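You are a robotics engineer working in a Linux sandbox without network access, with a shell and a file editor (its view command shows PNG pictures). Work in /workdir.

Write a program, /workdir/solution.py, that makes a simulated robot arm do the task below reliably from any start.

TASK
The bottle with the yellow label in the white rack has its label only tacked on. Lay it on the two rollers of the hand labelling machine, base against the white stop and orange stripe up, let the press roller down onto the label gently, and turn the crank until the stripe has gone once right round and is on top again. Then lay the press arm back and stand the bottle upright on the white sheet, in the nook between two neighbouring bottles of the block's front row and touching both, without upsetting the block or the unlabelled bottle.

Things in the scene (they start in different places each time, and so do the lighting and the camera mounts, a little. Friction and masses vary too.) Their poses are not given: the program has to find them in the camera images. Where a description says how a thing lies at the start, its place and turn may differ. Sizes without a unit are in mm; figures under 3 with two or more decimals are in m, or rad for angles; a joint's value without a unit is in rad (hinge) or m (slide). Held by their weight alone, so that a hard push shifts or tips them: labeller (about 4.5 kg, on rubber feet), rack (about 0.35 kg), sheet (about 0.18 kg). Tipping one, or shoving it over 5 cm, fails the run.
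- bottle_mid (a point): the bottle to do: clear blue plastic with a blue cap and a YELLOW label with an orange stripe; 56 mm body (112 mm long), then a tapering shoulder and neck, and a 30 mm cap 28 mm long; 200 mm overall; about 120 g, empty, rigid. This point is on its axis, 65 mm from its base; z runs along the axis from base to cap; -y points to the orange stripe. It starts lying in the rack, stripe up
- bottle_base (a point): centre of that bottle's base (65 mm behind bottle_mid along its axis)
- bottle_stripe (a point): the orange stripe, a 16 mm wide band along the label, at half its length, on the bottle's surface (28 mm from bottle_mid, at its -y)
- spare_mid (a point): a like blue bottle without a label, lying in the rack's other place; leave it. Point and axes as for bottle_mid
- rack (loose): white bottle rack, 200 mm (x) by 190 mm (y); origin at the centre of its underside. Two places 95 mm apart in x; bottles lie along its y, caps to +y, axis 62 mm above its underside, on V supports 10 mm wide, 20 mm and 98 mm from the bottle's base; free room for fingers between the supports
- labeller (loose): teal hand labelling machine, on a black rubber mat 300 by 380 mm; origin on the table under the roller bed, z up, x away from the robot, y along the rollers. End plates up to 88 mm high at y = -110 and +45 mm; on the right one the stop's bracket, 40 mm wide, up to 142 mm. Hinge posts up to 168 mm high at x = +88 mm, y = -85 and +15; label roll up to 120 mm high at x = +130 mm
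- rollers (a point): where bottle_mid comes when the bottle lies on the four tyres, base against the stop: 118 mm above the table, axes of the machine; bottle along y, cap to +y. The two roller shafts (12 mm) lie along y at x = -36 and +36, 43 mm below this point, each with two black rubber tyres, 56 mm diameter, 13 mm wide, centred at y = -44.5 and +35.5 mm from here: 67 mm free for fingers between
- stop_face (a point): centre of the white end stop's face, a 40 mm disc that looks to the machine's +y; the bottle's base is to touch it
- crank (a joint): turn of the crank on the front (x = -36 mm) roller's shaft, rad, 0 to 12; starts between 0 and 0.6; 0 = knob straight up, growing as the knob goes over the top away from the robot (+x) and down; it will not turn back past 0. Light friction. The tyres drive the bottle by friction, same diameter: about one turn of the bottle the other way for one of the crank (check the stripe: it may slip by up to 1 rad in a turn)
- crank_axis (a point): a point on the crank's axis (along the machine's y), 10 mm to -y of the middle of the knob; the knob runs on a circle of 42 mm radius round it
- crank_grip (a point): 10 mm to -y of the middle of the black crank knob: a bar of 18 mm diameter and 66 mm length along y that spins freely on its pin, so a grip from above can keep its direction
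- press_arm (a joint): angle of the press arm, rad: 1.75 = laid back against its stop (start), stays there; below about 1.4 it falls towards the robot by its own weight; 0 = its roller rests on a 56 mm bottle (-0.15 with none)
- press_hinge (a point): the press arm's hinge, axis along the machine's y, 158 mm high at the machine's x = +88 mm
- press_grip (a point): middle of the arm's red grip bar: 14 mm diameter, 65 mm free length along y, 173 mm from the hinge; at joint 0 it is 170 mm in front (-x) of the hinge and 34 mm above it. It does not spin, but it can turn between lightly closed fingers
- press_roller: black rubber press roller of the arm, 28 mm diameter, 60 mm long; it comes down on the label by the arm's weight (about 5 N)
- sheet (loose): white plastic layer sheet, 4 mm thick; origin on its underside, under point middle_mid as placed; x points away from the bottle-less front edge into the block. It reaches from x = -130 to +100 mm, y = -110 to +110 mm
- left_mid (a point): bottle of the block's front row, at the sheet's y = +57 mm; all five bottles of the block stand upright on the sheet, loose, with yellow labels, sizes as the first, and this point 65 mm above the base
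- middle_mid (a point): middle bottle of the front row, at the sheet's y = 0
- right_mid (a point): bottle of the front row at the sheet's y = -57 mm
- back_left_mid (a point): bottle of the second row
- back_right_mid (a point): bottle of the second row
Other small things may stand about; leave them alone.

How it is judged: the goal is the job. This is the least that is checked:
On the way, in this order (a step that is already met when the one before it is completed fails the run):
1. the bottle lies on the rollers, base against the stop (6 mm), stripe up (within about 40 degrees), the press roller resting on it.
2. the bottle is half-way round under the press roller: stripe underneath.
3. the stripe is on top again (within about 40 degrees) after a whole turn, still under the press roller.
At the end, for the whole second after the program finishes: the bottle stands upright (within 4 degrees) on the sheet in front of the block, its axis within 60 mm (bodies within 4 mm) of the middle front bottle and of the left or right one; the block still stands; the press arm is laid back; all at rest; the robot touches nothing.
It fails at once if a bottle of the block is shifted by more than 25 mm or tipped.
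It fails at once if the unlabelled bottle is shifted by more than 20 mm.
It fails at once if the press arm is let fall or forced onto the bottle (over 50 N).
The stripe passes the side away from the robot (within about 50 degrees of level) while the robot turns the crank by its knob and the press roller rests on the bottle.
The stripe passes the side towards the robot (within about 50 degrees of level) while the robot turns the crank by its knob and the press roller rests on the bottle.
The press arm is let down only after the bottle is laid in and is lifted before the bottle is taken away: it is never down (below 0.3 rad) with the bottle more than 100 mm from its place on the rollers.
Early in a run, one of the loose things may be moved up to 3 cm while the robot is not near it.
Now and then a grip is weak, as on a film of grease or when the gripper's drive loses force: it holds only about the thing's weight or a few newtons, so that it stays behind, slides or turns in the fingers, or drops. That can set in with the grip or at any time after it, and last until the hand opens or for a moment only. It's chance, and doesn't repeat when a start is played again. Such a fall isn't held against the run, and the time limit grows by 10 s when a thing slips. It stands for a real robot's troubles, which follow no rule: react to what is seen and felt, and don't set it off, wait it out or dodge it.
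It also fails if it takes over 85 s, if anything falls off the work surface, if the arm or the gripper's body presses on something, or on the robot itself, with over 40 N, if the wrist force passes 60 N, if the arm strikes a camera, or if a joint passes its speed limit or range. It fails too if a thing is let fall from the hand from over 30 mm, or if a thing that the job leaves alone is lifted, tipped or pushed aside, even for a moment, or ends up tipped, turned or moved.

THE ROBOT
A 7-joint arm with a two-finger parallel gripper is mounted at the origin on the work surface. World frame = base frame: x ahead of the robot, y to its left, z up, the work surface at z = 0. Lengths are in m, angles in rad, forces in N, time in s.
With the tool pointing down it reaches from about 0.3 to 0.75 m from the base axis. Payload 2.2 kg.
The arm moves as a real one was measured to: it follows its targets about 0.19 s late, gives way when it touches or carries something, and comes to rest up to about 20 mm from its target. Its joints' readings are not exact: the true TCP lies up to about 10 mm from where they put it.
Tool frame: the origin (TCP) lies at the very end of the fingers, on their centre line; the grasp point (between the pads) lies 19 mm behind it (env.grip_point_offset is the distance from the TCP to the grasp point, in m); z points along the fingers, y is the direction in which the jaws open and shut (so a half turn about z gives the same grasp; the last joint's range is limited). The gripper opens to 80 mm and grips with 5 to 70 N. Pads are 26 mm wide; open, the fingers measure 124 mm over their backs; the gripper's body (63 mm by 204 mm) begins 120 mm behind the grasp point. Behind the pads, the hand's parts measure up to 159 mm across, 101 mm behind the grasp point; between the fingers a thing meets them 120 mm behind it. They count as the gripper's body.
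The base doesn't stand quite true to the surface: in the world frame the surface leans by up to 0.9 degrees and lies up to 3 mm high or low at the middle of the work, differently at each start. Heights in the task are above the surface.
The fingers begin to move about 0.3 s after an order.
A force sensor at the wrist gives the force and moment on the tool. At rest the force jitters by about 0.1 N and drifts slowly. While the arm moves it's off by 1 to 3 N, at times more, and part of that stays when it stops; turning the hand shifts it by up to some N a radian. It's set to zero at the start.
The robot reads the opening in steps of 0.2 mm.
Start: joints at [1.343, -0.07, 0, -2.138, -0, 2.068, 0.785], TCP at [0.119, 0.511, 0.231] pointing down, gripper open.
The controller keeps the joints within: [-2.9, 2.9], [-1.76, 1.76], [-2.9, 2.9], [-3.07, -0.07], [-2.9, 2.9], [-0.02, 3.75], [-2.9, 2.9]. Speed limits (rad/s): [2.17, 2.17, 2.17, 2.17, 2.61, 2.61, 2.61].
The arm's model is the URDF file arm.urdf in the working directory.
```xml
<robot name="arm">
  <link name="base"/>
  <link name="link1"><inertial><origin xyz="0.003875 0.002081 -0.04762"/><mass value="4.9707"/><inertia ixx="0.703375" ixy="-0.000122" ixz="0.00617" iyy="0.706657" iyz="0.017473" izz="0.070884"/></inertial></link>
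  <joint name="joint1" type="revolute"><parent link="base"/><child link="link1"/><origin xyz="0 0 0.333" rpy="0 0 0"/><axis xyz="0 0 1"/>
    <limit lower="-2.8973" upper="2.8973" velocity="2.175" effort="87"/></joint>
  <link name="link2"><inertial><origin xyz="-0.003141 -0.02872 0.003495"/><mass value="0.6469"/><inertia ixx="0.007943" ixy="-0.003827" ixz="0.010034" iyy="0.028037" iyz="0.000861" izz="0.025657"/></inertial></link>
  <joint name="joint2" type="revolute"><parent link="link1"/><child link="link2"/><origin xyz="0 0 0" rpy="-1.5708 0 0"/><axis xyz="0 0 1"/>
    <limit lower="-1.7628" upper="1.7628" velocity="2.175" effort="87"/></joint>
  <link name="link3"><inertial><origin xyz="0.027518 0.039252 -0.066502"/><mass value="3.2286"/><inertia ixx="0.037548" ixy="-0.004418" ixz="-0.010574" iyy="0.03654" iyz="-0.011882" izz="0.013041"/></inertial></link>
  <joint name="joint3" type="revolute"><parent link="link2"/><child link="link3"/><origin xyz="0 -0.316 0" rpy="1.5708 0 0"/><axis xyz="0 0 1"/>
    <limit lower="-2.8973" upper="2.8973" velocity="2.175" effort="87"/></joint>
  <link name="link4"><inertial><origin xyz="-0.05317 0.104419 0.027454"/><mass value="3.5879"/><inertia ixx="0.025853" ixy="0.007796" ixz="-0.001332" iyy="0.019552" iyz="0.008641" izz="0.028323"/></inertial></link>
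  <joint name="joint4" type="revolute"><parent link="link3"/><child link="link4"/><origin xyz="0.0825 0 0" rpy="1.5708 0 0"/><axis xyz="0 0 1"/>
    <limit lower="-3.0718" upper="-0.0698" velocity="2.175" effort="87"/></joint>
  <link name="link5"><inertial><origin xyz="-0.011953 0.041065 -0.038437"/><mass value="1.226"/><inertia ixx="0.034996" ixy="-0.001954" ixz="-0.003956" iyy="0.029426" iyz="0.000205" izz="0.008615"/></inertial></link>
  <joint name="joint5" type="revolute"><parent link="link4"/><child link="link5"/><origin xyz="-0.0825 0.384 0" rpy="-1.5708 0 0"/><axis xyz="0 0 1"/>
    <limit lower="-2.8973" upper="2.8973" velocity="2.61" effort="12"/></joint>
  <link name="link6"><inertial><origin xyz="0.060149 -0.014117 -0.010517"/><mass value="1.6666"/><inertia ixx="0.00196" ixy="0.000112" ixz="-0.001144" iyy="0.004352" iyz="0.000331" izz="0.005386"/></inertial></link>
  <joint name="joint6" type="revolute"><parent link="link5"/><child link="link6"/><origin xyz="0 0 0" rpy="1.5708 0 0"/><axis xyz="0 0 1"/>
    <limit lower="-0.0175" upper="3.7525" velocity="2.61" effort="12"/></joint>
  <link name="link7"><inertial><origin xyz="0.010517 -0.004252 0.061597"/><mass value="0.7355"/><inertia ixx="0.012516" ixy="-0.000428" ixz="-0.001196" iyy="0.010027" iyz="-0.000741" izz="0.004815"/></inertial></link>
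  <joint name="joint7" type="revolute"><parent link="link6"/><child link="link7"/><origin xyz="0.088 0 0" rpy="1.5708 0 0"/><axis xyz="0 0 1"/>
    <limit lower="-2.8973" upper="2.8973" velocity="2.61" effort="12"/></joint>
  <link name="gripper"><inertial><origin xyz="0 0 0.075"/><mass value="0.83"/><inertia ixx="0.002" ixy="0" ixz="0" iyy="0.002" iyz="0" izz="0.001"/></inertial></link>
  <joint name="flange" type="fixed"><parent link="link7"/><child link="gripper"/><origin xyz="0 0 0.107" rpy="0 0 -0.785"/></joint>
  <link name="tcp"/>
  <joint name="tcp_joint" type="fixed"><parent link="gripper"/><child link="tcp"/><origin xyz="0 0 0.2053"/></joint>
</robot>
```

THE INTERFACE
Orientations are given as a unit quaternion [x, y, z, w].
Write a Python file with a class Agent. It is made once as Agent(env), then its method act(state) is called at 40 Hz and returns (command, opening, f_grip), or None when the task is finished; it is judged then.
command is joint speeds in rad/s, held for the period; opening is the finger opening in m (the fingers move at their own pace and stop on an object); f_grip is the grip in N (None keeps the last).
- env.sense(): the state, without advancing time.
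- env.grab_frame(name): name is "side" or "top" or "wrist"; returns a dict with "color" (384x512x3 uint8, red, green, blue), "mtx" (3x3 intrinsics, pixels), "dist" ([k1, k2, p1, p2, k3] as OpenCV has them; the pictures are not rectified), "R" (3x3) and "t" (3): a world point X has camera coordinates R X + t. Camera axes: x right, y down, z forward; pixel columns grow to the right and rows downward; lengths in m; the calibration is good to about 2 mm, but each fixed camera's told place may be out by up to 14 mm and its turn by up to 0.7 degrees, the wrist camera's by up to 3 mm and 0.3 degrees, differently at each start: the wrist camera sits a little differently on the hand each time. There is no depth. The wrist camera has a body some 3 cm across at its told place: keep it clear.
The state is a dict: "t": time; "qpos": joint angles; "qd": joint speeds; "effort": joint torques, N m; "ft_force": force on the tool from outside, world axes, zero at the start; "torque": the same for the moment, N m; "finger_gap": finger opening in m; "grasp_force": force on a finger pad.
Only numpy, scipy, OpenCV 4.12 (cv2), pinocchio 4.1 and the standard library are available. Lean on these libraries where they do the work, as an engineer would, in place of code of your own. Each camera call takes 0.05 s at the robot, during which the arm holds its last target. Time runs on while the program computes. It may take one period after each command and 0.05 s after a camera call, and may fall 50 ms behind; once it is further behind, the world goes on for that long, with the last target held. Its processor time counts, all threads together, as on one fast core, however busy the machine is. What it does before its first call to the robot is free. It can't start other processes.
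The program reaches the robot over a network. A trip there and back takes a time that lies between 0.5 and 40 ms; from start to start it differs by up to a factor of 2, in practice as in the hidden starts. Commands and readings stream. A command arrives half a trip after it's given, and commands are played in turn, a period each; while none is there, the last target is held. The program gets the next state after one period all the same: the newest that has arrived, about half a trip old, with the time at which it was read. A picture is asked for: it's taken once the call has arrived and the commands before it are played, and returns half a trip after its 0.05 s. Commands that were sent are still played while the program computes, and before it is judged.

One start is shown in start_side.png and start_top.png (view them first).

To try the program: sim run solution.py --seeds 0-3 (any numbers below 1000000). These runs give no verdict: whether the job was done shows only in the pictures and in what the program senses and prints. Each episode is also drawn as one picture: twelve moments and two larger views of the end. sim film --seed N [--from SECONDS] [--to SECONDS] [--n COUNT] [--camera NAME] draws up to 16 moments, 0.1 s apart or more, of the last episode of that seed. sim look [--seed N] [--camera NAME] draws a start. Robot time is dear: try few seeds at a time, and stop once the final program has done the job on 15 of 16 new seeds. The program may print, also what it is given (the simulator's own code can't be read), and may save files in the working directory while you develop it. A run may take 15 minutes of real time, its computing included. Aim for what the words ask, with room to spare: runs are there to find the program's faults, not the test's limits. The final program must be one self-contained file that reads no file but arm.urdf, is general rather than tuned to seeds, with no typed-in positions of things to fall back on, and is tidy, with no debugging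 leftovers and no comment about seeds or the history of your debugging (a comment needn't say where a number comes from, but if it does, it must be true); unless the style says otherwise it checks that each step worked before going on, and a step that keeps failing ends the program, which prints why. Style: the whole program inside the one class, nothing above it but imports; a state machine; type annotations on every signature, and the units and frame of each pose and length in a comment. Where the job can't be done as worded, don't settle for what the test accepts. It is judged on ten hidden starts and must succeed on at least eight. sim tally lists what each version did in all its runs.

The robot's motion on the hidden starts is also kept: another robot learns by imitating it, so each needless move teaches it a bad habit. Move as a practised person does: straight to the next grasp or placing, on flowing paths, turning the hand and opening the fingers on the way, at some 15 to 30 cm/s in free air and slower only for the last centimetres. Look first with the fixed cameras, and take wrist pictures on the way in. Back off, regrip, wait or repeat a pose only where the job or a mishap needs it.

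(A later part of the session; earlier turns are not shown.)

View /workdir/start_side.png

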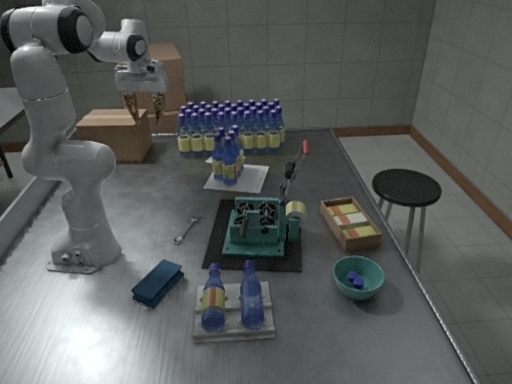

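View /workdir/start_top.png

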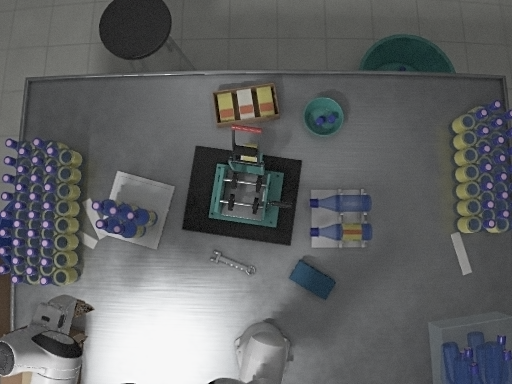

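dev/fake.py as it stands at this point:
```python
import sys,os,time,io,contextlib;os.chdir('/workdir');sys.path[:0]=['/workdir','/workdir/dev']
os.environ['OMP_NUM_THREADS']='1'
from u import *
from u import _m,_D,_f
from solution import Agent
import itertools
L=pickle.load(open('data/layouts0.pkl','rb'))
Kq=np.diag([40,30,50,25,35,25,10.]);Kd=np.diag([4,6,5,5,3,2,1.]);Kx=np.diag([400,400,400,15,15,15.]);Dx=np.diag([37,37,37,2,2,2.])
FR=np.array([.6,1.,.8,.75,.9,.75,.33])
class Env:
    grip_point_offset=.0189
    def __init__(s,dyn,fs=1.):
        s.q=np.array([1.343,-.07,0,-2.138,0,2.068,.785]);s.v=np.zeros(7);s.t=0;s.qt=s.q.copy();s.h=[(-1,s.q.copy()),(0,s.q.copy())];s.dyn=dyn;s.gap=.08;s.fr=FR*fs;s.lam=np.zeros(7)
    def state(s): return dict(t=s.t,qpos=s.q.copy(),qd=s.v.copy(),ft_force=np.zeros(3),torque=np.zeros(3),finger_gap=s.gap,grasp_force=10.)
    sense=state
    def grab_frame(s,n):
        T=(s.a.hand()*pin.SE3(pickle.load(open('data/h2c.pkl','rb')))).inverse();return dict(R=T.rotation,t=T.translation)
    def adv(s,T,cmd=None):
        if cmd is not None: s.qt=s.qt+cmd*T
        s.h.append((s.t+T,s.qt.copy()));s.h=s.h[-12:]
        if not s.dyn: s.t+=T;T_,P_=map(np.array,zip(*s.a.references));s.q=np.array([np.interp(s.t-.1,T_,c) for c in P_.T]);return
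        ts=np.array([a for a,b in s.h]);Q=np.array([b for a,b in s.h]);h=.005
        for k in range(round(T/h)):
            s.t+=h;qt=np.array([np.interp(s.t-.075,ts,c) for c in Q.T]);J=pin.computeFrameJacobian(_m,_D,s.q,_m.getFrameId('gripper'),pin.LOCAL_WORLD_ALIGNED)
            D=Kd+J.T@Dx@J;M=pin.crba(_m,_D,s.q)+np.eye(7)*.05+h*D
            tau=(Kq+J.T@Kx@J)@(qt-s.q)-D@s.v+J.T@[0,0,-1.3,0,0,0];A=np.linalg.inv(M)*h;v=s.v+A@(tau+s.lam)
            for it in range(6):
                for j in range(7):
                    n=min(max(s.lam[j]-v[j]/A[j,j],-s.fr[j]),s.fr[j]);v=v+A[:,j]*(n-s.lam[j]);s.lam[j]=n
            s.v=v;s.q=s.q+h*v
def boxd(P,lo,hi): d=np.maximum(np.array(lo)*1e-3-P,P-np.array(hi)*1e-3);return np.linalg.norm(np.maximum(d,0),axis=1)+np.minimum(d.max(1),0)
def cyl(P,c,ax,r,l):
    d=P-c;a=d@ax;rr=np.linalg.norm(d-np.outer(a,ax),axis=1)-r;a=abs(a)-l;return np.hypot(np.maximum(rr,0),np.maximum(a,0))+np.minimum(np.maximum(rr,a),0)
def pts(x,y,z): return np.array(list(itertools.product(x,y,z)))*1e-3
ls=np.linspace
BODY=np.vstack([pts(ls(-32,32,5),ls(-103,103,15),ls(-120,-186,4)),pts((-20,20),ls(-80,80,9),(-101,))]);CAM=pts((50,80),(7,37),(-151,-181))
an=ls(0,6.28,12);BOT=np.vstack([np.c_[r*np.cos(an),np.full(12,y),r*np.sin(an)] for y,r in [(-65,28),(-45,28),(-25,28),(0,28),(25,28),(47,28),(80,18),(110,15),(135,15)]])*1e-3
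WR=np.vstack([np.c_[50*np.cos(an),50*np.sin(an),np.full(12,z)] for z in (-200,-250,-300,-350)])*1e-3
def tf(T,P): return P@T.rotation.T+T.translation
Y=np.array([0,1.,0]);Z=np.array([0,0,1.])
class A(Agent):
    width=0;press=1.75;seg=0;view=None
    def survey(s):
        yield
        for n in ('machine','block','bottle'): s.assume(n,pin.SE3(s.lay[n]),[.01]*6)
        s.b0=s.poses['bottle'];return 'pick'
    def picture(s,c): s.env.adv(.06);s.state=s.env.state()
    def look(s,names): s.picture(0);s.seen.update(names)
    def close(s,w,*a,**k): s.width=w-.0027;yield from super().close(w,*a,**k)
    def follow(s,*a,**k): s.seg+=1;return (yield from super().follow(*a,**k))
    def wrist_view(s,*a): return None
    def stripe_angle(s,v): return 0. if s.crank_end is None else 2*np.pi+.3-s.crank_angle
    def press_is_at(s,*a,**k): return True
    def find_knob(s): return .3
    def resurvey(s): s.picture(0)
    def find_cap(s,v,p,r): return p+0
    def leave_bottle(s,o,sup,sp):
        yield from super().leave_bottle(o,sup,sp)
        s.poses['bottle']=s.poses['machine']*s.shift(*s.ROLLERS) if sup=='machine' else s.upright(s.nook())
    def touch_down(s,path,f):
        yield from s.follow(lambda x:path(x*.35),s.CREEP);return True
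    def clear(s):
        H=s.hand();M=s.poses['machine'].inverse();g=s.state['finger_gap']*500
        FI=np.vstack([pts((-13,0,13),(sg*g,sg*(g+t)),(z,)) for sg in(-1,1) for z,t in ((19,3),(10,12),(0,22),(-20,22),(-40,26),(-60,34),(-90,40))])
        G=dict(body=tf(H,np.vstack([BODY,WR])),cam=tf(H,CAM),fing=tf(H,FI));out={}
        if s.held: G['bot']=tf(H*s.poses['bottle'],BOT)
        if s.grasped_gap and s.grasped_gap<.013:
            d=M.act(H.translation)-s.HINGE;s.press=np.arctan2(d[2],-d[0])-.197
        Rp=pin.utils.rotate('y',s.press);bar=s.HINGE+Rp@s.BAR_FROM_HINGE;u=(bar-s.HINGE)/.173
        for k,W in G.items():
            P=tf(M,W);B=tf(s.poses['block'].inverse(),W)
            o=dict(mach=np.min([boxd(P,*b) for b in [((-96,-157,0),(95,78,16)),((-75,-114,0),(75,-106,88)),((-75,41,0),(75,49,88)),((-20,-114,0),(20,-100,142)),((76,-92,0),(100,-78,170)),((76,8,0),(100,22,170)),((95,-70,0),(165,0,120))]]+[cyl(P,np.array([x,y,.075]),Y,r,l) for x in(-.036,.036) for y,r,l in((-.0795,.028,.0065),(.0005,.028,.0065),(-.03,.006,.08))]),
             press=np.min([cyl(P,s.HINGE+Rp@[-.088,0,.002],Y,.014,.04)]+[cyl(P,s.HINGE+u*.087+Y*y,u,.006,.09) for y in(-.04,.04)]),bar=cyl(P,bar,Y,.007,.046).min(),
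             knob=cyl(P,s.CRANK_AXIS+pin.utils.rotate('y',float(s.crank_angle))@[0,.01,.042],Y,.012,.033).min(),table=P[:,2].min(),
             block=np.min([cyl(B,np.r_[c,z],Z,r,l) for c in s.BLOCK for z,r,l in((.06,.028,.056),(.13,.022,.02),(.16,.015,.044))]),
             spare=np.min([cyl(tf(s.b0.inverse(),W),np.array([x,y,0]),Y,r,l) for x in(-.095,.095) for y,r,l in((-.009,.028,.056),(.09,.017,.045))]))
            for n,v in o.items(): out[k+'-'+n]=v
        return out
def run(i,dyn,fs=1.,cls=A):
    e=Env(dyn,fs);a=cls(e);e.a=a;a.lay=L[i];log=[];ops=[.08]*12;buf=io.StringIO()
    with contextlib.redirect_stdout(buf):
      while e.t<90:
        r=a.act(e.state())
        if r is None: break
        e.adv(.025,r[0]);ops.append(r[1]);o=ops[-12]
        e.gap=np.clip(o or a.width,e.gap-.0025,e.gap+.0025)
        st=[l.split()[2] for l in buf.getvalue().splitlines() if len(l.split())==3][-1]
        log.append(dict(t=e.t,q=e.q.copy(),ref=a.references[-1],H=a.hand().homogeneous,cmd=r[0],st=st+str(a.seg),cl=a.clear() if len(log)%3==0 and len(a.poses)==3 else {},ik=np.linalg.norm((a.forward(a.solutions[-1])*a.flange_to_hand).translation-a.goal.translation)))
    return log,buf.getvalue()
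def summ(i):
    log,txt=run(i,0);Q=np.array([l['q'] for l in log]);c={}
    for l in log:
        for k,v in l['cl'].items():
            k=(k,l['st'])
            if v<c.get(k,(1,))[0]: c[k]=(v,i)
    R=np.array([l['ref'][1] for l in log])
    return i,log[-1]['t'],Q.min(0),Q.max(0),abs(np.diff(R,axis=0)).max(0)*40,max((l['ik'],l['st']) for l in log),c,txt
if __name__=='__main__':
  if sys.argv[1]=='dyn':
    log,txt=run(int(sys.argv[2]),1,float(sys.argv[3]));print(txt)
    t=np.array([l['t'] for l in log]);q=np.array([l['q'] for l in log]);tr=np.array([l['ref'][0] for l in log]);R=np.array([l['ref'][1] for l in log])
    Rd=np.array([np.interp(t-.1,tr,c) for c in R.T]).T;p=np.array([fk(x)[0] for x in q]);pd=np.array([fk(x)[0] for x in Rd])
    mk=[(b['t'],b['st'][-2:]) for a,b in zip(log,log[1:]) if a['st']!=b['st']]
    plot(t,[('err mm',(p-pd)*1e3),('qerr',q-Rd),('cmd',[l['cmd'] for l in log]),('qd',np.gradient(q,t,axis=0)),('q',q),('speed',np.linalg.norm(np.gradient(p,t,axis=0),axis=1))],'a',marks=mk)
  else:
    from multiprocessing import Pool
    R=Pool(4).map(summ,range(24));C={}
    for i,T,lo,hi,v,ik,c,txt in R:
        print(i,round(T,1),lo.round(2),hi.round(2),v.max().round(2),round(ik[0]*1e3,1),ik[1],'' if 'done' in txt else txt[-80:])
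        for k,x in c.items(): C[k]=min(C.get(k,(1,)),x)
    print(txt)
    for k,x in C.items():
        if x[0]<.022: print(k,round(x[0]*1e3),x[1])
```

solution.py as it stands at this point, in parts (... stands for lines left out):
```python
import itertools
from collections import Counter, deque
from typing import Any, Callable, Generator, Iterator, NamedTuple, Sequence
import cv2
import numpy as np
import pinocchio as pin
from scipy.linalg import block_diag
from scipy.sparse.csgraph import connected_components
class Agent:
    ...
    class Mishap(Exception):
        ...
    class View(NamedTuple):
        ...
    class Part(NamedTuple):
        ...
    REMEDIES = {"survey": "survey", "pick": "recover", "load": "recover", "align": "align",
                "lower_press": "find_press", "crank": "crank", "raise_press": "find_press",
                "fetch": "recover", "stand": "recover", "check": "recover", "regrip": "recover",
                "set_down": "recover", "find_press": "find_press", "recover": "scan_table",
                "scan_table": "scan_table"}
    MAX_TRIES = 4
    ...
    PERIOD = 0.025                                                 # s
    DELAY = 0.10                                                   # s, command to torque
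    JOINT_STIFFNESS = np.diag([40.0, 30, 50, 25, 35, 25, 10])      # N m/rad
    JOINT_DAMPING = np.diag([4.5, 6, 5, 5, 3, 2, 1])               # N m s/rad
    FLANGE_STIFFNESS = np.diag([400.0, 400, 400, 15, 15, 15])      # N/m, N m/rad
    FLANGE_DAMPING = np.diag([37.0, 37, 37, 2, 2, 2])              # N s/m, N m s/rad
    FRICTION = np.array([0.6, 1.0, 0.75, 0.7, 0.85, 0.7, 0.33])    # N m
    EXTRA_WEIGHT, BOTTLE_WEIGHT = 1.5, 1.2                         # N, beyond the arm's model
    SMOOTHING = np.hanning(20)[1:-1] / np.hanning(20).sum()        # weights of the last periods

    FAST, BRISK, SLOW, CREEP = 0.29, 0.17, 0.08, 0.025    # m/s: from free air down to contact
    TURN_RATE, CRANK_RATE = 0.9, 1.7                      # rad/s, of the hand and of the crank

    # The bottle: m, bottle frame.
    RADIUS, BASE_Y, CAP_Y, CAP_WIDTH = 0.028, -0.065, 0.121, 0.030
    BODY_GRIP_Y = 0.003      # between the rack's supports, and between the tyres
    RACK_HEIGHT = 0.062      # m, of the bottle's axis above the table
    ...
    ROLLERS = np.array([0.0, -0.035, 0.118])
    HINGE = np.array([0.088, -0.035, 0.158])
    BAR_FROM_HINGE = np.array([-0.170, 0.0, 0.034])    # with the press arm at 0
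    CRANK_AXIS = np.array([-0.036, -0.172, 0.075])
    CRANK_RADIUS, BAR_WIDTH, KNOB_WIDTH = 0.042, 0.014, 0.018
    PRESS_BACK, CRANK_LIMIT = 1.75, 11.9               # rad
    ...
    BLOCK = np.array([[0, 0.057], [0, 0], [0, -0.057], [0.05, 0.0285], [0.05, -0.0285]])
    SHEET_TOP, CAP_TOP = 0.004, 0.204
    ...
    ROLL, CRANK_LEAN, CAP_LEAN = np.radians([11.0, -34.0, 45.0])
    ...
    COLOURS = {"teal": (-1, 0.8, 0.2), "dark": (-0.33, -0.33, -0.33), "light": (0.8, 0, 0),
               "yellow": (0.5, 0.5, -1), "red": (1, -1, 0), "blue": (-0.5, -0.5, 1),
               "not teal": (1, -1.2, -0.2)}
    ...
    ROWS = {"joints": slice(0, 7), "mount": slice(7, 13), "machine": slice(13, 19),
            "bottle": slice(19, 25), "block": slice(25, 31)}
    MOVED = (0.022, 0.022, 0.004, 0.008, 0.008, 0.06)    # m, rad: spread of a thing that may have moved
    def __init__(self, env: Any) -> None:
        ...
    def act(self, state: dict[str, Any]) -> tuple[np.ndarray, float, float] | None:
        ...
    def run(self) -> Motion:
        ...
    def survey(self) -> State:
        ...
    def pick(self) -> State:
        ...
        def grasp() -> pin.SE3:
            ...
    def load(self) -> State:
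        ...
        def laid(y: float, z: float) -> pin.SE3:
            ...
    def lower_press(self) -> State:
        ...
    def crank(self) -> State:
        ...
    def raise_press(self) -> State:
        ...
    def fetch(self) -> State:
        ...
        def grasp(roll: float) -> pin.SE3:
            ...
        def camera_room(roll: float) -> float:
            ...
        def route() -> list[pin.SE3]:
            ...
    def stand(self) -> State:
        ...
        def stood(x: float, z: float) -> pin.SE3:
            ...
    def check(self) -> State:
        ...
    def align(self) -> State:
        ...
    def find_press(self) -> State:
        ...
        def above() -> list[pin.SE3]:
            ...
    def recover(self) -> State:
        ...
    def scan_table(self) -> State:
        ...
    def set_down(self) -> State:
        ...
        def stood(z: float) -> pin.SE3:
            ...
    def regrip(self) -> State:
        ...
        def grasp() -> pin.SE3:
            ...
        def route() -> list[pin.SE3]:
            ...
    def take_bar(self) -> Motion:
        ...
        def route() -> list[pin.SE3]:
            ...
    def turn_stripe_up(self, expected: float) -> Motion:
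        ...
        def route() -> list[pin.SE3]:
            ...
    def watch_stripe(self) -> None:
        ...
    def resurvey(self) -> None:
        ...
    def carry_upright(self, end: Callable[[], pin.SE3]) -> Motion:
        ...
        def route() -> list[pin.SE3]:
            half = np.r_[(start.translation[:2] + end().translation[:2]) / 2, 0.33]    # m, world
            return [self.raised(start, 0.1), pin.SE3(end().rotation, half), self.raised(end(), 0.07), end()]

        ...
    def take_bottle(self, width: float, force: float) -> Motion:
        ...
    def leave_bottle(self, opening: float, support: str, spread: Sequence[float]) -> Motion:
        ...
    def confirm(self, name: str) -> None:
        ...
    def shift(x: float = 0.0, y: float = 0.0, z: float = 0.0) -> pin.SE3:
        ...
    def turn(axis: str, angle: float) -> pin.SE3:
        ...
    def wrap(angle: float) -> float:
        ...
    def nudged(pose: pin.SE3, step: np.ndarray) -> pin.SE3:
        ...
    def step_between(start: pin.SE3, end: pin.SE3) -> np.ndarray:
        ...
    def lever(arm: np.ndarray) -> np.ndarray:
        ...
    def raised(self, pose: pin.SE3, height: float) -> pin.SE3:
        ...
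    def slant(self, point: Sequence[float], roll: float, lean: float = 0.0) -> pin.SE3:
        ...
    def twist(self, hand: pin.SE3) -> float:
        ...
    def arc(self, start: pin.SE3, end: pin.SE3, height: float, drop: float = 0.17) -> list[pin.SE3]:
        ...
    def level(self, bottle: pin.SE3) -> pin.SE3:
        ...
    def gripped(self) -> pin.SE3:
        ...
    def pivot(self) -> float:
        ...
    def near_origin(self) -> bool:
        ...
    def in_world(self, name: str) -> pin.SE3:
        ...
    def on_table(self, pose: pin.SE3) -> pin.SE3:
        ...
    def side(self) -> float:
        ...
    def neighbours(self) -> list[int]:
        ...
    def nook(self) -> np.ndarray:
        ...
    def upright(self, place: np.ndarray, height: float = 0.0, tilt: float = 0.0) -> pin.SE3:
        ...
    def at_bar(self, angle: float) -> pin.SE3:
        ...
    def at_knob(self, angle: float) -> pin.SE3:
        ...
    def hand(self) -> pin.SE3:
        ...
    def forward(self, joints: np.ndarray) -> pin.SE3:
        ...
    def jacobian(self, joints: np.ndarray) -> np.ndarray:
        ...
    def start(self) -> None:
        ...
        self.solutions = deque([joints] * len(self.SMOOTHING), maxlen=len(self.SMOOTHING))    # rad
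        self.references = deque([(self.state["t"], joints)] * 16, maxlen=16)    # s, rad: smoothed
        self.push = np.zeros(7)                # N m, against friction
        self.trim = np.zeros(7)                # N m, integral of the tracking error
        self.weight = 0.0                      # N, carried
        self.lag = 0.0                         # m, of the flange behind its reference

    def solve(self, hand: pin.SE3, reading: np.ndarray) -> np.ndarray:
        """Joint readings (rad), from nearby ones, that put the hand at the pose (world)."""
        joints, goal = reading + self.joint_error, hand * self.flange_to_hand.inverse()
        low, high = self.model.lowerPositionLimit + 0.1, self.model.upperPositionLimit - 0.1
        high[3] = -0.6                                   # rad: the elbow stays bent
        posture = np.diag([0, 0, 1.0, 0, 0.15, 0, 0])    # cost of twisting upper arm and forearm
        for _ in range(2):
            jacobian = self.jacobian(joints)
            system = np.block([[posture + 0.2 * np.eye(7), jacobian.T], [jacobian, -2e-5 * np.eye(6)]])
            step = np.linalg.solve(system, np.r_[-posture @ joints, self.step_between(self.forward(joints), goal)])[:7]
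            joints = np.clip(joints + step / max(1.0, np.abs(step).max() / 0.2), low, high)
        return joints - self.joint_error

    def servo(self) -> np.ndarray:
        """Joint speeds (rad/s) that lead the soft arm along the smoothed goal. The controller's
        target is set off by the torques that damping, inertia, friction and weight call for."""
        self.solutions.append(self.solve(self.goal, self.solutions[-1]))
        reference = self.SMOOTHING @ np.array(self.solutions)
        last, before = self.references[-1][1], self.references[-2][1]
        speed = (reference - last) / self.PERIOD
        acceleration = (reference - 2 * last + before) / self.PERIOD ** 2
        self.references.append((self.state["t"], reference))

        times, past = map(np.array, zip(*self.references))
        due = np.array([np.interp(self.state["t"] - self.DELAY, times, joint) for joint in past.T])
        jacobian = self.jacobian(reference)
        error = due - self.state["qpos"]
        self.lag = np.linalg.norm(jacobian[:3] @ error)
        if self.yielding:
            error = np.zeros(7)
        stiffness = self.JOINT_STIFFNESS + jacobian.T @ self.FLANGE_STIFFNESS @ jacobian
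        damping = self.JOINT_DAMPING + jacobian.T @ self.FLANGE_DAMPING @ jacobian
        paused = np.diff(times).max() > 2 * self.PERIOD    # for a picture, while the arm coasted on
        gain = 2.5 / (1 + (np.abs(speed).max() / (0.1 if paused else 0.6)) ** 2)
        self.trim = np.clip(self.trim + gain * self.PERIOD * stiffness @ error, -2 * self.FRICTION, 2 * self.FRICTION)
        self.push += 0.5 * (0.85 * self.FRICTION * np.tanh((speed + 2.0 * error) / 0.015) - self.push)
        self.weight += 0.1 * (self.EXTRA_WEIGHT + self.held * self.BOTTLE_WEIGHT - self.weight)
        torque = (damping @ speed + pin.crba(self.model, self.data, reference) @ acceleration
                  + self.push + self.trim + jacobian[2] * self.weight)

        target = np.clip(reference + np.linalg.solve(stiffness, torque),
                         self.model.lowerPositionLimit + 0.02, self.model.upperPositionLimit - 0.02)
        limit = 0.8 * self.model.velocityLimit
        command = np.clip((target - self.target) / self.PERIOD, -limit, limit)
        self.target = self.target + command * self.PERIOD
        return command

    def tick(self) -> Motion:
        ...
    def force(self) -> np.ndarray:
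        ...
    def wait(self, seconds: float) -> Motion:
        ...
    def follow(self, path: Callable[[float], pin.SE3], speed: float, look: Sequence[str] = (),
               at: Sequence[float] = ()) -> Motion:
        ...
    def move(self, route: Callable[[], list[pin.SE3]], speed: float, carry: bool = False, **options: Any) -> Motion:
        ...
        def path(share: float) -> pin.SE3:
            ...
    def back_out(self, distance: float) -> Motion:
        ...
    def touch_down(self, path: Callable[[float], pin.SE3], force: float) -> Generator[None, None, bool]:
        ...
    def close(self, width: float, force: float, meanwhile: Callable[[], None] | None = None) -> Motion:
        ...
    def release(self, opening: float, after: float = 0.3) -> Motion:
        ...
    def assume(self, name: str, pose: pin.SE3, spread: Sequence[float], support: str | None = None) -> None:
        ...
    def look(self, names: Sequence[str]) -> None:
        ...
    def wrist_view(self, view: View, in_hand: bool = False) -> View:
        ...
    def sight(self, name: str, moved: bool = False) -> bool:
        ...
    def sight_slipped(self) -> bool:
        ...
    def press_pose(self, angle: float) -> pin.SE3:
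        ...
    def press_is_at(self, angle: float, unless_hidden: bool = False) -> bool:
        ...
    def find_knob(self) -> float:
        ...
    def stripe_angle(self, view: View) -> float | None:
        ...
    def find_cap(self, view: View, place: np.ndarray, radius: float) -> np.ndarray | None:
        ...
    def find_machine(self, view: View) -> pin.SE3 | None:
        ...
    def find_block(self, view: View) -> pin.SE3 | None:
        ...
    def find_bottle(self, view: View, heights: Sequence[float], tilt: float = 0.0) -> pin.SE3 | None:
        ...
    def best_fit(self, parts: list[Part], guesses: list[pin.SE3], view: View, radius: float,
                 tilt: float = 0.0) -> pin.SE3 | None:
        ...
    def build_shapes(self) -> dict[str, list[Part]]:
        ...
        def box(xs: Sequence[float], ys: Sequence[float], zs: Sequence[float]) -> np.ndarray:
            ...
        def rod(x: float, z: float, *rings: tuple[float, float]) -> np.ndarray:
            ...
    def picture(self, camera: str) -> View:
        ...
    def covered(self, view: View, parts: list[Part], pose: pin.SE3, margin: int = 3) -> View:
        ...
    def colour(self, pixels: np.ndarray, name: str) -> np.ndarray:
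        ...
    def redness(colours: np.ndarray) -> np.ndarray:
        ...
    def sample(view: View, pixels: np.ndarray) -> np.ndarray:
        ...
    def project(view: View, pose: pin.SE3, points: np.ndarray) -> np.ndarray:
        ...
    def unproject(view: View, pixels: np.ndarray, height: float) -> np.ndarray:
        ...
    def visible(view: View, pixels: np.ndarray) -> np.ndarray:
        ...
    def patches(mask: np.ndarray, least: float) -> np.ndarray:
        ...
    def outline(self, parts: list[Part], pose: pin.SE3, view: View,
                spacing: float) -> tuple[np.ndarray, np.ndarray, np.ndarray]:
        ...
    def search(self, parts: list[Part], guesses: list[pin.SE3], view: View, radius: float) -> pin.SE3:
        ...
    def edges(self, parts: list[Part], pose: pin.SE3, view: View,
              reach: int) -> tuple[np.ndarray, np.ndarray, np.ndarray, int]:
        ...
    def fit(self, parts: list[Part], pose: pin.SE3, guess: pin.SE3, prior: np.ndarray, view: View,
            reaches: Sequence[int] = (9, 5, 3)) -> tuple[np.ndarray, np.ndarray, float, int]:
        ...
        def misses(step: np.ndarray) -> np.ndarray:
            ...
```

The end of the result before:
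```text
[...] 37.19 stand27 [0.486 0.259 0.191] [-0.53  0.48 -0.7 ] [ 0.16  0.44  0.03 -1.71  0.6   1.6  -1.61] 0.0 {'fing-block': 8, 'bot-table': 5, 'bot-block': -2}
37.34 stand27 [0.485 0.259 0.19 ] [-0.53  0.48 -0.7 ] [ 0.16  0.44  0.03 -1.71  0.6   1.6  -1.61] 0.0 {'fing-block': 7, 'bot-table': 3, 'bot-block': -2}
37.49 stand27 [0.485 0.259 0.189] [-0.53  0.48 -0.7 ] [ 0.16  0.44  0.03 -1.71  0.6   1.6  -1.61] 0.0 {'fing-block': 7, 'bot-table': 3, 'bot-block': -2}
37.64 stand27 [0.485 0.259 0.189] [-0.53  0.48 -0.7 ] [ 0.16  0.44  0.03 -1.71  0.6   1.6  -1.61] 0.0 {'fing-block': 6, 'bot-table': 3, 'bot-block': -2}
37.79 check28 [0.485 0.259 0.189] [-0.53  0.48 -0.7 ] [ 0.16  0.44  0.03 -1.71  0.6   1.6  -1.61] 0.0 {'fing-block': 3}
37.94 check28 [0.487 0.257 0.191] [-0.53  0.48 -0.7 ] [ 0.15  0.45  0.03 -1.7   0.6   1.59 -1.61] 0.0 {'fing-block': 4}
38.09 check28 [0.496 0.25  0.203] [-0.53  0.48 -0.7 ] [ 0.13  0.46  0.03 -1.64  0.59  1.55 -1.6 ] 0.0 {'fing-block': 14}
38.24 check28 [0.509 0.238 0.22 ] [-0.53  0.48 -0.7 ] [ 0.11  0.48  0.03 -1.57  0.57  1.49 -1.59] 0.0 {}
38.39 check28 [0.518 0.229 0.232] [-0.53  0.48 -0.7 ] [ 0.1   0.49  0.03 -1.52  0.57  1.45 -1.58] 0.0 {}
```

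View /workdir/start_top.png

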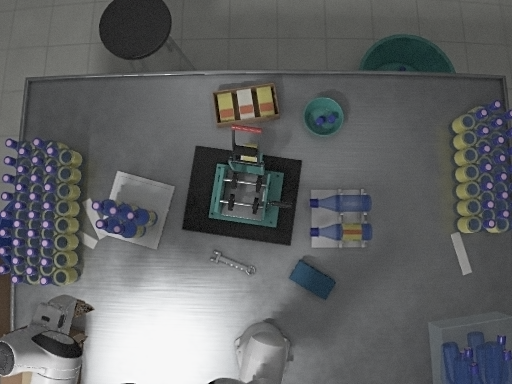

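```bash
cd /workdir && python3 - <<'P'
s=open('solution.py').read()
def rep(a,b,n=1):
    global s
    assert s.count(a)==n,(a,s.count(a));s=s.replace(a,b)
rep('''    def solve(self, hand''','''    def within_reach(self, hand: pin.SE3) -> pin.SE3:
        """The hand (world), swung about the vertical through the grasp point if the elbow would
        otherwise have to straighten. That happens at a far block, where the upright bottle allows it."""
        for _ in range(4):
            behind = -self.WRIST_LENGTH * hand.rotation[:, 2]           # m, world: grasp point to wrist
            wrist = hand.translation + behind - self.SHOULDER           # m, world: shoulder to wrist
            along = wrist @ hand.rotation[:, 2]
            excess = np.hypot(along, np.sqrt(wrist @ wrist - along ** 2) - self.WRIST_OFFSET) - self.REACH
            if excess <= 0:
                break
            slope = np.cross(behind, wrist)[2] / np.linalg.norm(wrist)    # m/rad
            hand = self.nudged(hand, np.r_[np.zeros(5), -excess * slope / (slope ** 2 + 0.02)])
        return hand

    def solve(self, hand''')
rep("self.solve(self.goal, self.solutions[-1])","self.solve(self.within_reach(self.goal), self.solutions[-1])")
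rep('''    FAST, BRISK, SLOW''','''    SHOULDER = np.array([0.0, 0.0, 0.333])                   # m, world
    WRIST_LENGTH, WRIST_OFFSET, REACH = 0.293, 0.088, 0.70   # m: grasp point, joint 6, shoulder to joint 6

    FAST, BRISK, SLOW''')
rep("/ 2, 0.33]    # m, world","/ 2, 0.28]    # m, world")
open('solution.py','w').write(s)
s=open('dev/fake.py').read()
rep("Kq=np.diag","""def _mod(i,dx,dy,yaw):
    l=dict(L[i]);B=pin.SE3(l['block']);l['block']=pin.SE3(pin.utils.rotate('z',yaw)@B.rotation,B.translation+[dx,dy,0]).homogeneous;return l
L=[L[i] for i in range(24)]+[_mod(21,.02,.01,.05),_mod(21,.03,.03,.08),_mod(14,0,-.03,0),_mod(5,0,-.03,0)]
Kq=np.diag""")
rep("range(24));C","range(len(L)));C")
open('dev/fake.py','w').write(s)
P
python3 dev/fake.py kin 2>&1 | egrep -v "pick|load|press[0-9]|crank1[0-9]'" ;python3 - <<'P'
import sys;sys.path[:0]=['dev'];sys.argv=['x']
from fake import *
for i in (21,25):
  log,txt=run(i,0)
  for l in log[::9]:
    if l['st'].startswith(('stand','check')): print(round(l['t'],2),l['st'],l['H'][:3,3].round(3),l['H'][:3,2].round(2),l['q'].round(2),round(l['ik']*1e3,1),{k:round(v*1e3) for k,v in l['cl'].items() if v<.05})
P
```

```text
0 38.6 [-0.84 -0.74 -0.04 -2.72 -0.6   1.62 -1.98] [ 1.34  0.5   0.04 -1.68  0.83  2.7   0.79] 1.75 0.0 crank14 
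1 38.1 [-0.55 -0.58 -0.03 -2.76 -0.6   1.48 -1.76] [ 1.34  0.74  0.06 -1.18  0.7   2.71  0.79] 1.76 0.0 crank14 
2 38.6 [-0.79 -0.68 -0.04 -2.6  -0.59  1.57 -1.68] [ 1.34  0.62  0.05 -1.49  0.8   2.68  0.82] 1.7 0.0 crank14 
3 38.1 [-0.69 -0.65 -0.04 -2.58 -0.7   1.4  -1.71] [ 1.34  0.74  0.06 -1.15  0.67  2.66  0.79] 1.36 0.0 crank14 
4 37.7 [-0.65 -0.8  -0.04 -2.77 -0.55  1.52 -1.69] [ 1.34  0.64  0.04 -1.52  0.96  2.87  0.83] 1.85 0.0 crank14 
5 37.9 [-0.64 -0.64 -0.04 -2.69 -0.52  1.39 -1.73] [ 1.34  0.8   0.06 -1.07  0.68  2.78  0.82] 1.72 0.0 crank14 
6 37.9 [-0.61 -0.66 -0.03 -2.79 -0.58  1.54 -1.85] [ 1.34  0.52  0.04 -1.53  0.72  2.71  0.79] 1.83 0.0 crank14 
7 38.8 [-0.75 -0.66 -0.04 -2.58 -0.57  1.53 -1.66] [ 1.34  0.67  0.05 -1.47  0.8   2.66  0.8 ] 1.76 0.0 crank14 
8 38.5 [-0.63 -0.59 -0.03 -2.77 -0.6   1.63 -1.76] [ 1.34  0.58  0.05 -1.69  0.86  2.71  0.79] 1.78 0.0 crank14 
9 38.2 [-0.57 -0.56 -0.04 -2.56 -0.7   1.61 -1.7 ] [ 1.34  0.61  0.05 -1.42  0.78  2.66  0.79] 1.36 0.0 crank14 
10 38.3 [-0.74 -0.68 -0.04 -2.67 -0.62  1.63 -2.06] [ 1.34  0.52  0.04 -1.6   0.83  2.69  0.78] 1.67 0.0 crank14 
11 38.2 [-0.83 -0.78 -0.03 -2.74 -0.59  1.42 -1.99] [ 1.34  0.68  0.05 -1.26  0.68  2.7   0.79] 1.78 0.0 crank14 
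12 38.1 [-0.59 -0.59 -0.04 -2.7  -0.56  1.56 -1.72] [ 1.34  0.57  0.05 -1.54  0.8   2.69  0.79] 1.84 0.0 crank14 
13 37.8 [-0.62 -0.7  -0.05 -2.66 -0.59  1.43 -1.66] [ 1.34  0.75  0.06 -1.14  0.69  2.78  0.79] 1.69 0.0 crank14 
14 38.5 [-0.81 -0.71 -0.04 -2.61 -0.83  1.38 -1.92] [ 1.34  0.74  0.04 -1.46  0.6   2.65  0.79] 1.64 0.0 fetch23 
15 38.1 [-0.55 -0.57 -0.04 -2.66 -0.55  1.53 -1.7 ] [ 1.34  0.65  0.06 -1.32  0.75  2.68  0.79] 1.84 0.0 crank14 
16 38.7 [-0.76 -0.67 -0.04 -2.62 -0.62  1.61 -1.7 ] [ 1.34  0.59  0.05 -1.53  0.79  2.68  0.79] 1.64 0.0 crank14 
17 38.1 [-0.65 -0.62 -0.03 -2.73 -0.65  1.68 -1.76] [ 1.34  0.47  0.04 -1.68  0.9   2.7   0.79] 1.61 0.0 crank14 
18 38.2 [-0.6  -0.6  -0.04 -2.71 -0.53  1.51 -1.72] [ 1.34  0.61  0.04 -1.58  0.82  2.69  0.79] 1.94 0.0 crank14 
19 38.0 [-0.63 -0.65 -0.04 -2.64 -0.56  1.52 -1.69] [ 1.34  0.64  0.04 -1.53  0.78  2.72  0.79] 1.83 0.0 crank14 
20 38.8 [-0.96 -0.81 -0.02 -2.83 -0.7   1.65 -2.12] [ 1.34  0.51  0.03 -1.81  0.81  2.72  0.79] 1.49 0.0 crank14 
21 38.2 [-0.56 -0.55 -0.04 -2.61 -0.58  1.29 -1.68] [ 1.34  0.94  0.07 -0.9   0.7   2.67  0.79] 1.74 0.0 crank14 
22 38.0 [-0.76 -0.73 -0.03 -2.75 -0.69  1.62 -1.89] [ 1.34  0.49  0.05 -1.58  0.78  2.71  0.79] 1.49 0.0 crank14 
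23 37.8 [-0.56 -0.64 -0.03 -2.74 -0.52  1.51 -1.73] [ 1.34  0.58  0.05 -1.48  0.8   2.76  0.79] 1.96 0.0 crank14 
24 38.2 [-0.56 -0.55 -0.04 -2.61 -0.5   1.22 -1.68] [ 1.34  0.95  0.08 -0.87  0.7   2.67  0.79] 1.74 0.0 crank14 
25 38.3 [-0.56 -0.55 -0.04 -2.61 -0.58  1.29 -1.68] [ 1.34  0.96  0.08 -0.89  0.72  2.67  0.79] 1.74 0.0 crank14 
26 38.5 [-0.81 -0.71 -0.04 -2.61 -0.83  1.36 -1.92] [ 1.34  0.74  0.04 -1.46  0.57  2.65  0.79] 1.64 0.0 fetch23 
27 37.9 [-0.64 -0.64 -0.04 -2.69 -0.46  1.28 -1.73] [ 1.34  0.77  0.06 -1.11  0.67  2.78  0.82] 1.72 0.0 crank14 
  0.0 s  survey
  9.5 s  lower_press
 15.5 s  crank
 23.4 s  raise_press
 29.1 s  fetch
 32.2 s  stand
 37.1 s  check
 38.0 s  gaps to the neighbours: 0.0 and 0.0 mm
 38.0 s  done

('fing-press', 'fetch22') 18 27
('fing-bar', 'fetch22') 16 27
('fing-mach', 'fetch23') 20 27
('bot-mach', 'stand24') 0 14
('bot-mach', 'stand25') 0 14
('bot-table', 'stand26') 15 25
('fing-block', 'stand27') 2 25
('bot-table', 'stand27') 3 21
('bot-block', 'stand27') -3 25
('fing-block', 'check28') -5 25
32.41 stand24 [0.562 0.137 0.118] [-0.09 -0.7  -0.71] [ 0.56  0.62 -0.04 -1.6  -0.58  1.67  0.08] 0.0 {'body-block': 28, 'cam-block': 35, 'fing-mach': 29, 'bot-mach': 0, 'bot-knob': 29}
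32.63 stand24 [0.562 0.137 0.123] [-0.09 -0.7  -0.71] [ 0.56  0.61 -0.04 -1.6  -0.58  1.66  0.08] 0.0 {'body-block': 33, 'cam-block': 35, 'fing-mach': 32, 'bot-mach': 0, 'bot-knob': 29}
32.92 stand25 [0.562 0.137 0.163] [-0.09 -0.7  -0.71] [ 0.56  0.56 -0.04 -1.58 -0.58  1.6   0.04] 0.0 {'cam-block': 44, 'bot-mach': 0, 'bot-knob': 33}
33.14 stand25 [0.561 0.141 0.198] [-0.09 -0.68 -0.73] [ 0.55  0.5  -0.03 -1.57 -0.55  1.56 -0.03] 0.0 {'bot-mach': 23}
33.37 stand25 [0.558 0.157 0.247] [-0.09 -0.57 -0.82] [ 0.52  0.39 -0.02 -1.56 -0.45  1.56 -0.21] 0.0 {}
33.59 stand25 [0.556 0.175 0.281] [-0.1  -0.42 -0.9 ] [ 0.48  0.33 -0.01 -1.53 -0.32  1.57 -0.39] 0.0 {}
33.88 stand25 [0.557 0.191 0.306] [-0.13 -0.27 -0.95] [ 0.42  0.31 -0.01 -1.47 -0.17  1.55 -0.57] 0.0 {'bot-mach': 47, 'bot-press': 49}
34.1 stand25 [0.561 0.205 0.324] [-0.18 -0.11 -0.98] [ 0.36  0.33 -0.   -1.39 -0.02  1.51 -0.74] 0.0 {'bot-mach': 38, 'bot-press': 47}
34.33 stand25 [0.568 0.22  0.336] [-0.23  0.04 -0.97] [ 0.3   0.39  0.01 -1.28  0.13  1.45 -0.9 ] 0.0 {'bot-mach': 48}
34.55 stand25 [0.578 0.236 0.339] [-0.3   0.19 -0.93] [ 0.24  0.49  0.02 -1.14  0.28  1.38 -1.03] 0.0 {}
34.78 stand25 [0.592 0.256 0.332] [-0.38  0.32 -0.87] [ 0.19  0.64  0.03 -0.97  0.42  1.29 -1.12] 0.0 {}
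35.06 stand25 [0.61  0.286 0.308] [-0.42  0.46 -0.78] [ 0.16  0.76  0.05 -0.9   0.57  1.32 -1.16] 0.0 {'bot-block': 45}
35.35 stand26 [0.628 0.322 0.262] [-0.42  0.56 -0.71] [ 0.16  0.86  0.07 -0.9   0.66  1.41 -1.19] 0.0 {'bot-block': 28}
35.57 stand26 [0.633 0.339 0.22 ] [-0.42  0.58 -0.7 ] [ 0.18  0.91  0.07 -0.9   0.67  1.46 -1.23] 0.0 {'fing-block': 48, 'bot-table': 34, 'bot-block': 32}
35.86 stand26 [0.627 0.341 0.206] [-0.44  0.56 -0.7 ] [ 0.18  0.93  0.07 -0.9   0.66  1.46 -1.26] 0.0 {'fing-block': 38, 'bot-table': 20, 'bot-block': 26}
36.14 stand27 [0.619 0.343 0.197] [-0.47  0.54 -0.7 ] [ 0.2   0.94  0.07 -0.9   0.64  1.44 -1.29] 0.0 {'fing-block': 28, 'bot-table': 10, 'bot-block': 17}
36.37 stand27 [0.609 0.346 0.193] [-0.49  0.52 -0.7 ] [ 0.21  0.94  0.07 -0.9   0.63  1.43 -1.32] 0.0 {'fing-block': 19, 'bot-table': 7, 'bot-block': 8}
36.59 stand27 [0.604 0.347 0.193] [-0.5   0.51 -0.7 ] [ 0.21  0.94  0.07 -0.9   0.63  1.42 -1.33] 0.0 {'fing-block': 14, 'bot-table': 7, 'bot-block': 3}
36.82 stand27 [0.599 0.349 0.192] [-0.51  0.5  -0.7 ] [ 0.22  0.94  0.07 -0.9   0.62  1.41 -1.34] 0.0 {'fing-block': 9, 'bot-table': 6, 'bot-block': -1}
37.04 stand27 [0.596 0.349 0.19 ] [-0.52  0.49 -0.7 ] [ 0.22  0.94  0.07 -0.9   0.62  1.4  -1.35] 0.0 {'fing-block': 7, 'bot-table': 3, 'bot-block': -2}
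37.27 stand27 [0.596 0.349 0.189] [-0.52  0.49 -0.7 ] [ 0.22  0.94  0.07 -0.9   0.62  1.4  -1.35] 0.0 {'fing-block': 7, 'bot-table': 3, 'bot-block': -2}
37.49 check28 [0.596 0.349 0.189] [-0.52  0.49 -0.7 ] [ 0.22  0.94  0.07 -0.9   0.62  1.4  -1.35] 0.0 {'fing-block': 3}
37.72 check28 [0.6   0.346 0.194] [-0.51  0.5  -0.7 ] [ 0.21  0.93  0.07 -0.9   0.62  1.41 -1.34] 0.0 {'fing-block': 6}
37.94 check28 [0.617 0.33  0.217] [-0.47  0.54 -0.7 ] [ 0.17  0.91  0.07 -0.9   0.64  1.41 -1.28] 0.0 {'fing-block': 27}
38.17 check28 [0.63  0.318 0.233] [-0.44  0.57 -0.7 ] [ 0.15  0.89  0.07 -0.9   0.66  1.41 -1.25] 0.0 {'fing-block': 47}
32.41 stand24 [0.562 0.137 0.118] [-0.09 -0.7  -0.71] [ 0.56  0.62 -0.04 -1.6  -0.58  1.67  0.08] 0.0 {'body-block': 41, 'cam-block': 31, 'fing-mach': 29, 'bot-mach': 0, 'bot-knob': 29}
32.63 stand24 [0.562 0.137 0.123] [-0.09 -0.7  -0.71] [ 0.56  0.61 -0.04 -1.6  -0.58  1.66  0.08] 0.0 {'body-block': 44, 'cam-block': 31, 'fing-mach': 32, 'bot-mach': 0, 'bot-knob': 29}
32.92 stand25 [0.562 0.137 0.163] [-0.09 -0.7  -0.71] [ 0.56  0.56 -0.04 -1.58 -0.58  1.6   0.04] 0.0 {'cam-block': 44, 'bot-mach': 0, 'bot-knob': 33}
33.14 stand25 [0.562 0.141 0.198] [-0.09 -0.68 -0.73] [ 0.55  0.5  -0.03 -1.57 -0.55  1.56 -0.03] 0.0 {'bot-mach': 23}
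33.37 stand25 [0.56  0.16  0.246] [-0.09 -0.57 -0.82] [ 0.53  0.41 -0.02 -1.54 -0.45  1.55 -0.22] 0.0 {}
33.59 stand25 [0.56  0.179 0.279] [-0.1  -0.43 -0.9 ] [ 0.49  0.36 -0.01 -1.49 -0.32  1.55 -0.4 ] 0.0 {'bot-press': 48}
33.88 stand25 [0.563 0.198 0.304] [-0.14 -0.28 -0.95] [ 0.44  0.36 -0.01 -1.41 -0.18  1.52 -0.58] 0.0 {'bot-mach': 40, 'bot-press': 43}
34.1 stand25 [0.569 0.215 0.323] [-0.18 -0.13 -0.97] [ 0.38  0.39 -0.   -1.3  -0.04  1.47 -0.75] 0.0 {'bot-mach': 36, 'bot-press': 43}
34.33 stand25 [0.579 0.233 0.335] [-0.25  0.01 -0.97] [ 0.33  0.48  0.01 -1.14  0.11  1.39 -0.9 ] 0.0 {}
34.55 stand25 [0.592 0.252 0.339] [-0.31  0.16 -0.94] [ 0.27  0.61  0.02 -0.95  0.26  1.3  -0.99] 0.0 {}
34.78 stand25 [0.609 0.275 0.333] [-0.34  0.34 -0.88] [ 0.21  0.69  0.04 -0.89  0.43  1.32 -0.98] 0.0 {}
35.06 stand25 [0.634 0.311 0.311] [-0.34  0.51 -0.79] [ 0.17  0.76  0.06 -0.89  0.59  1.41 -1.  ] 0.0 {'bot-block': 41}
35.35 stand26 [0.659 0.354 0.266] [-0.32  0.62 -0.71] [ 0.18  0.86  0.07 -0.89  0.69  1.54 -1.04] 0.0 {'bot-block': 24}
35.57 stand26 [0.666 0.373 0.227] [-0.31  0.64 -0.7 ] [ 0.2   0.92  0.08 -0.89  0.72  1.61 -1.07] 0.0 {'fing-block': 48, 'bot-table': 41, 'bot-block': 31}
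35.86 stand26 [0.663 0.376 0.209] [-0.33  0.64 -0.7 ] [ 0.21  0.94  0.08 -0.89  0.71  1.61 -1.1 ] 0.0 {'fing-block': 37, 'bot-table': 22, 'bot-block': 27}
36.14 stand27 [0.653 0.378 0.197] [-0.36  0.62 -0.7 ] [ 0.21  0.95  0.08 -0.89  0.7   1.59 -1.14] 0.0 {'fing-block': 25, 'bot-table': 11, 'bot-block': 18}
36.37 stand27 [0.644 0.38  0.193] [-0.38  0.61 -0.7 ] [ 0.22  0.96  0.08 -0.89  0.69  1.57 -1.17] 0.0 {'fing-block': 17, 'bot-table': 7, 'bot-block': 10}
36.59 stand27 [0.638 0.381 0.193] [-0.4  0.6 -0.7] [ 0.23  0.96  0.08 -0.89  0.69  1.56 -1.18] 0.0 {'fing-block': 11, 'bot-table': 7, 'bot-block': 5}
36.82 stand27 [0.633 0.382 0.193] [-0.41  0.59 -0.7 ] [ 0.23  0.95  0.08 -0.89  0.68  1.55 -1.19] 0.0 {'fing-block': 6, 'bot-table': 6, 'bot-block': 0}
37.04 stand27 [0.63  0.382 0.19 ] [-0.42  0.58 -0.7 ] [ 0.23  0.96  0.08 -0.9   0.68  1.54 -1.2 ] 0.0 {'fing-block': 3, 'bot-table': 4, 'bot-block': -3}
37.27 stand27 [0.63  0.382 0.189] [-0.42  0.58 -0.7 ] [ 0.23  0.96  0.08 -0.9   0.68  1.54 -1.2 ] 0.0 {'fing-block': 3, 'bot-table': 3, 'bot-block': -3}
37.49 check28 [0.63  0.382 0.189] [-0.42  0.58 -0.7 ] [ 0.23  0.96  0.08 -0.9   0.68  1.54 -1.2 ] 0.0 {'fing-block': -2}
37.72 check28 [0.631 0.381 0.191] [-0.41  0.58 -0.7 ] [ 0.23  0.95  0.08 -0.89  0.68  1.54 -1.2 ] 0.0 {'fing-block': -3}
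37.94 check28 [0.647 0.368 0.211] [-0.37  0.61 -0.7 ] [ 0.2   0.93  0.08 -0.89  0.7   1.55 -1.14] 0.0 {'fing-block': 19}
38.17 check28 [0.664 0.355 0.232] [-0.33  0.64 -0.7 ] [ 0.18  0.91  0.08 -0.89  0.71  1.57 -1.1 ] 0.0 {'fing-block': 45}
```

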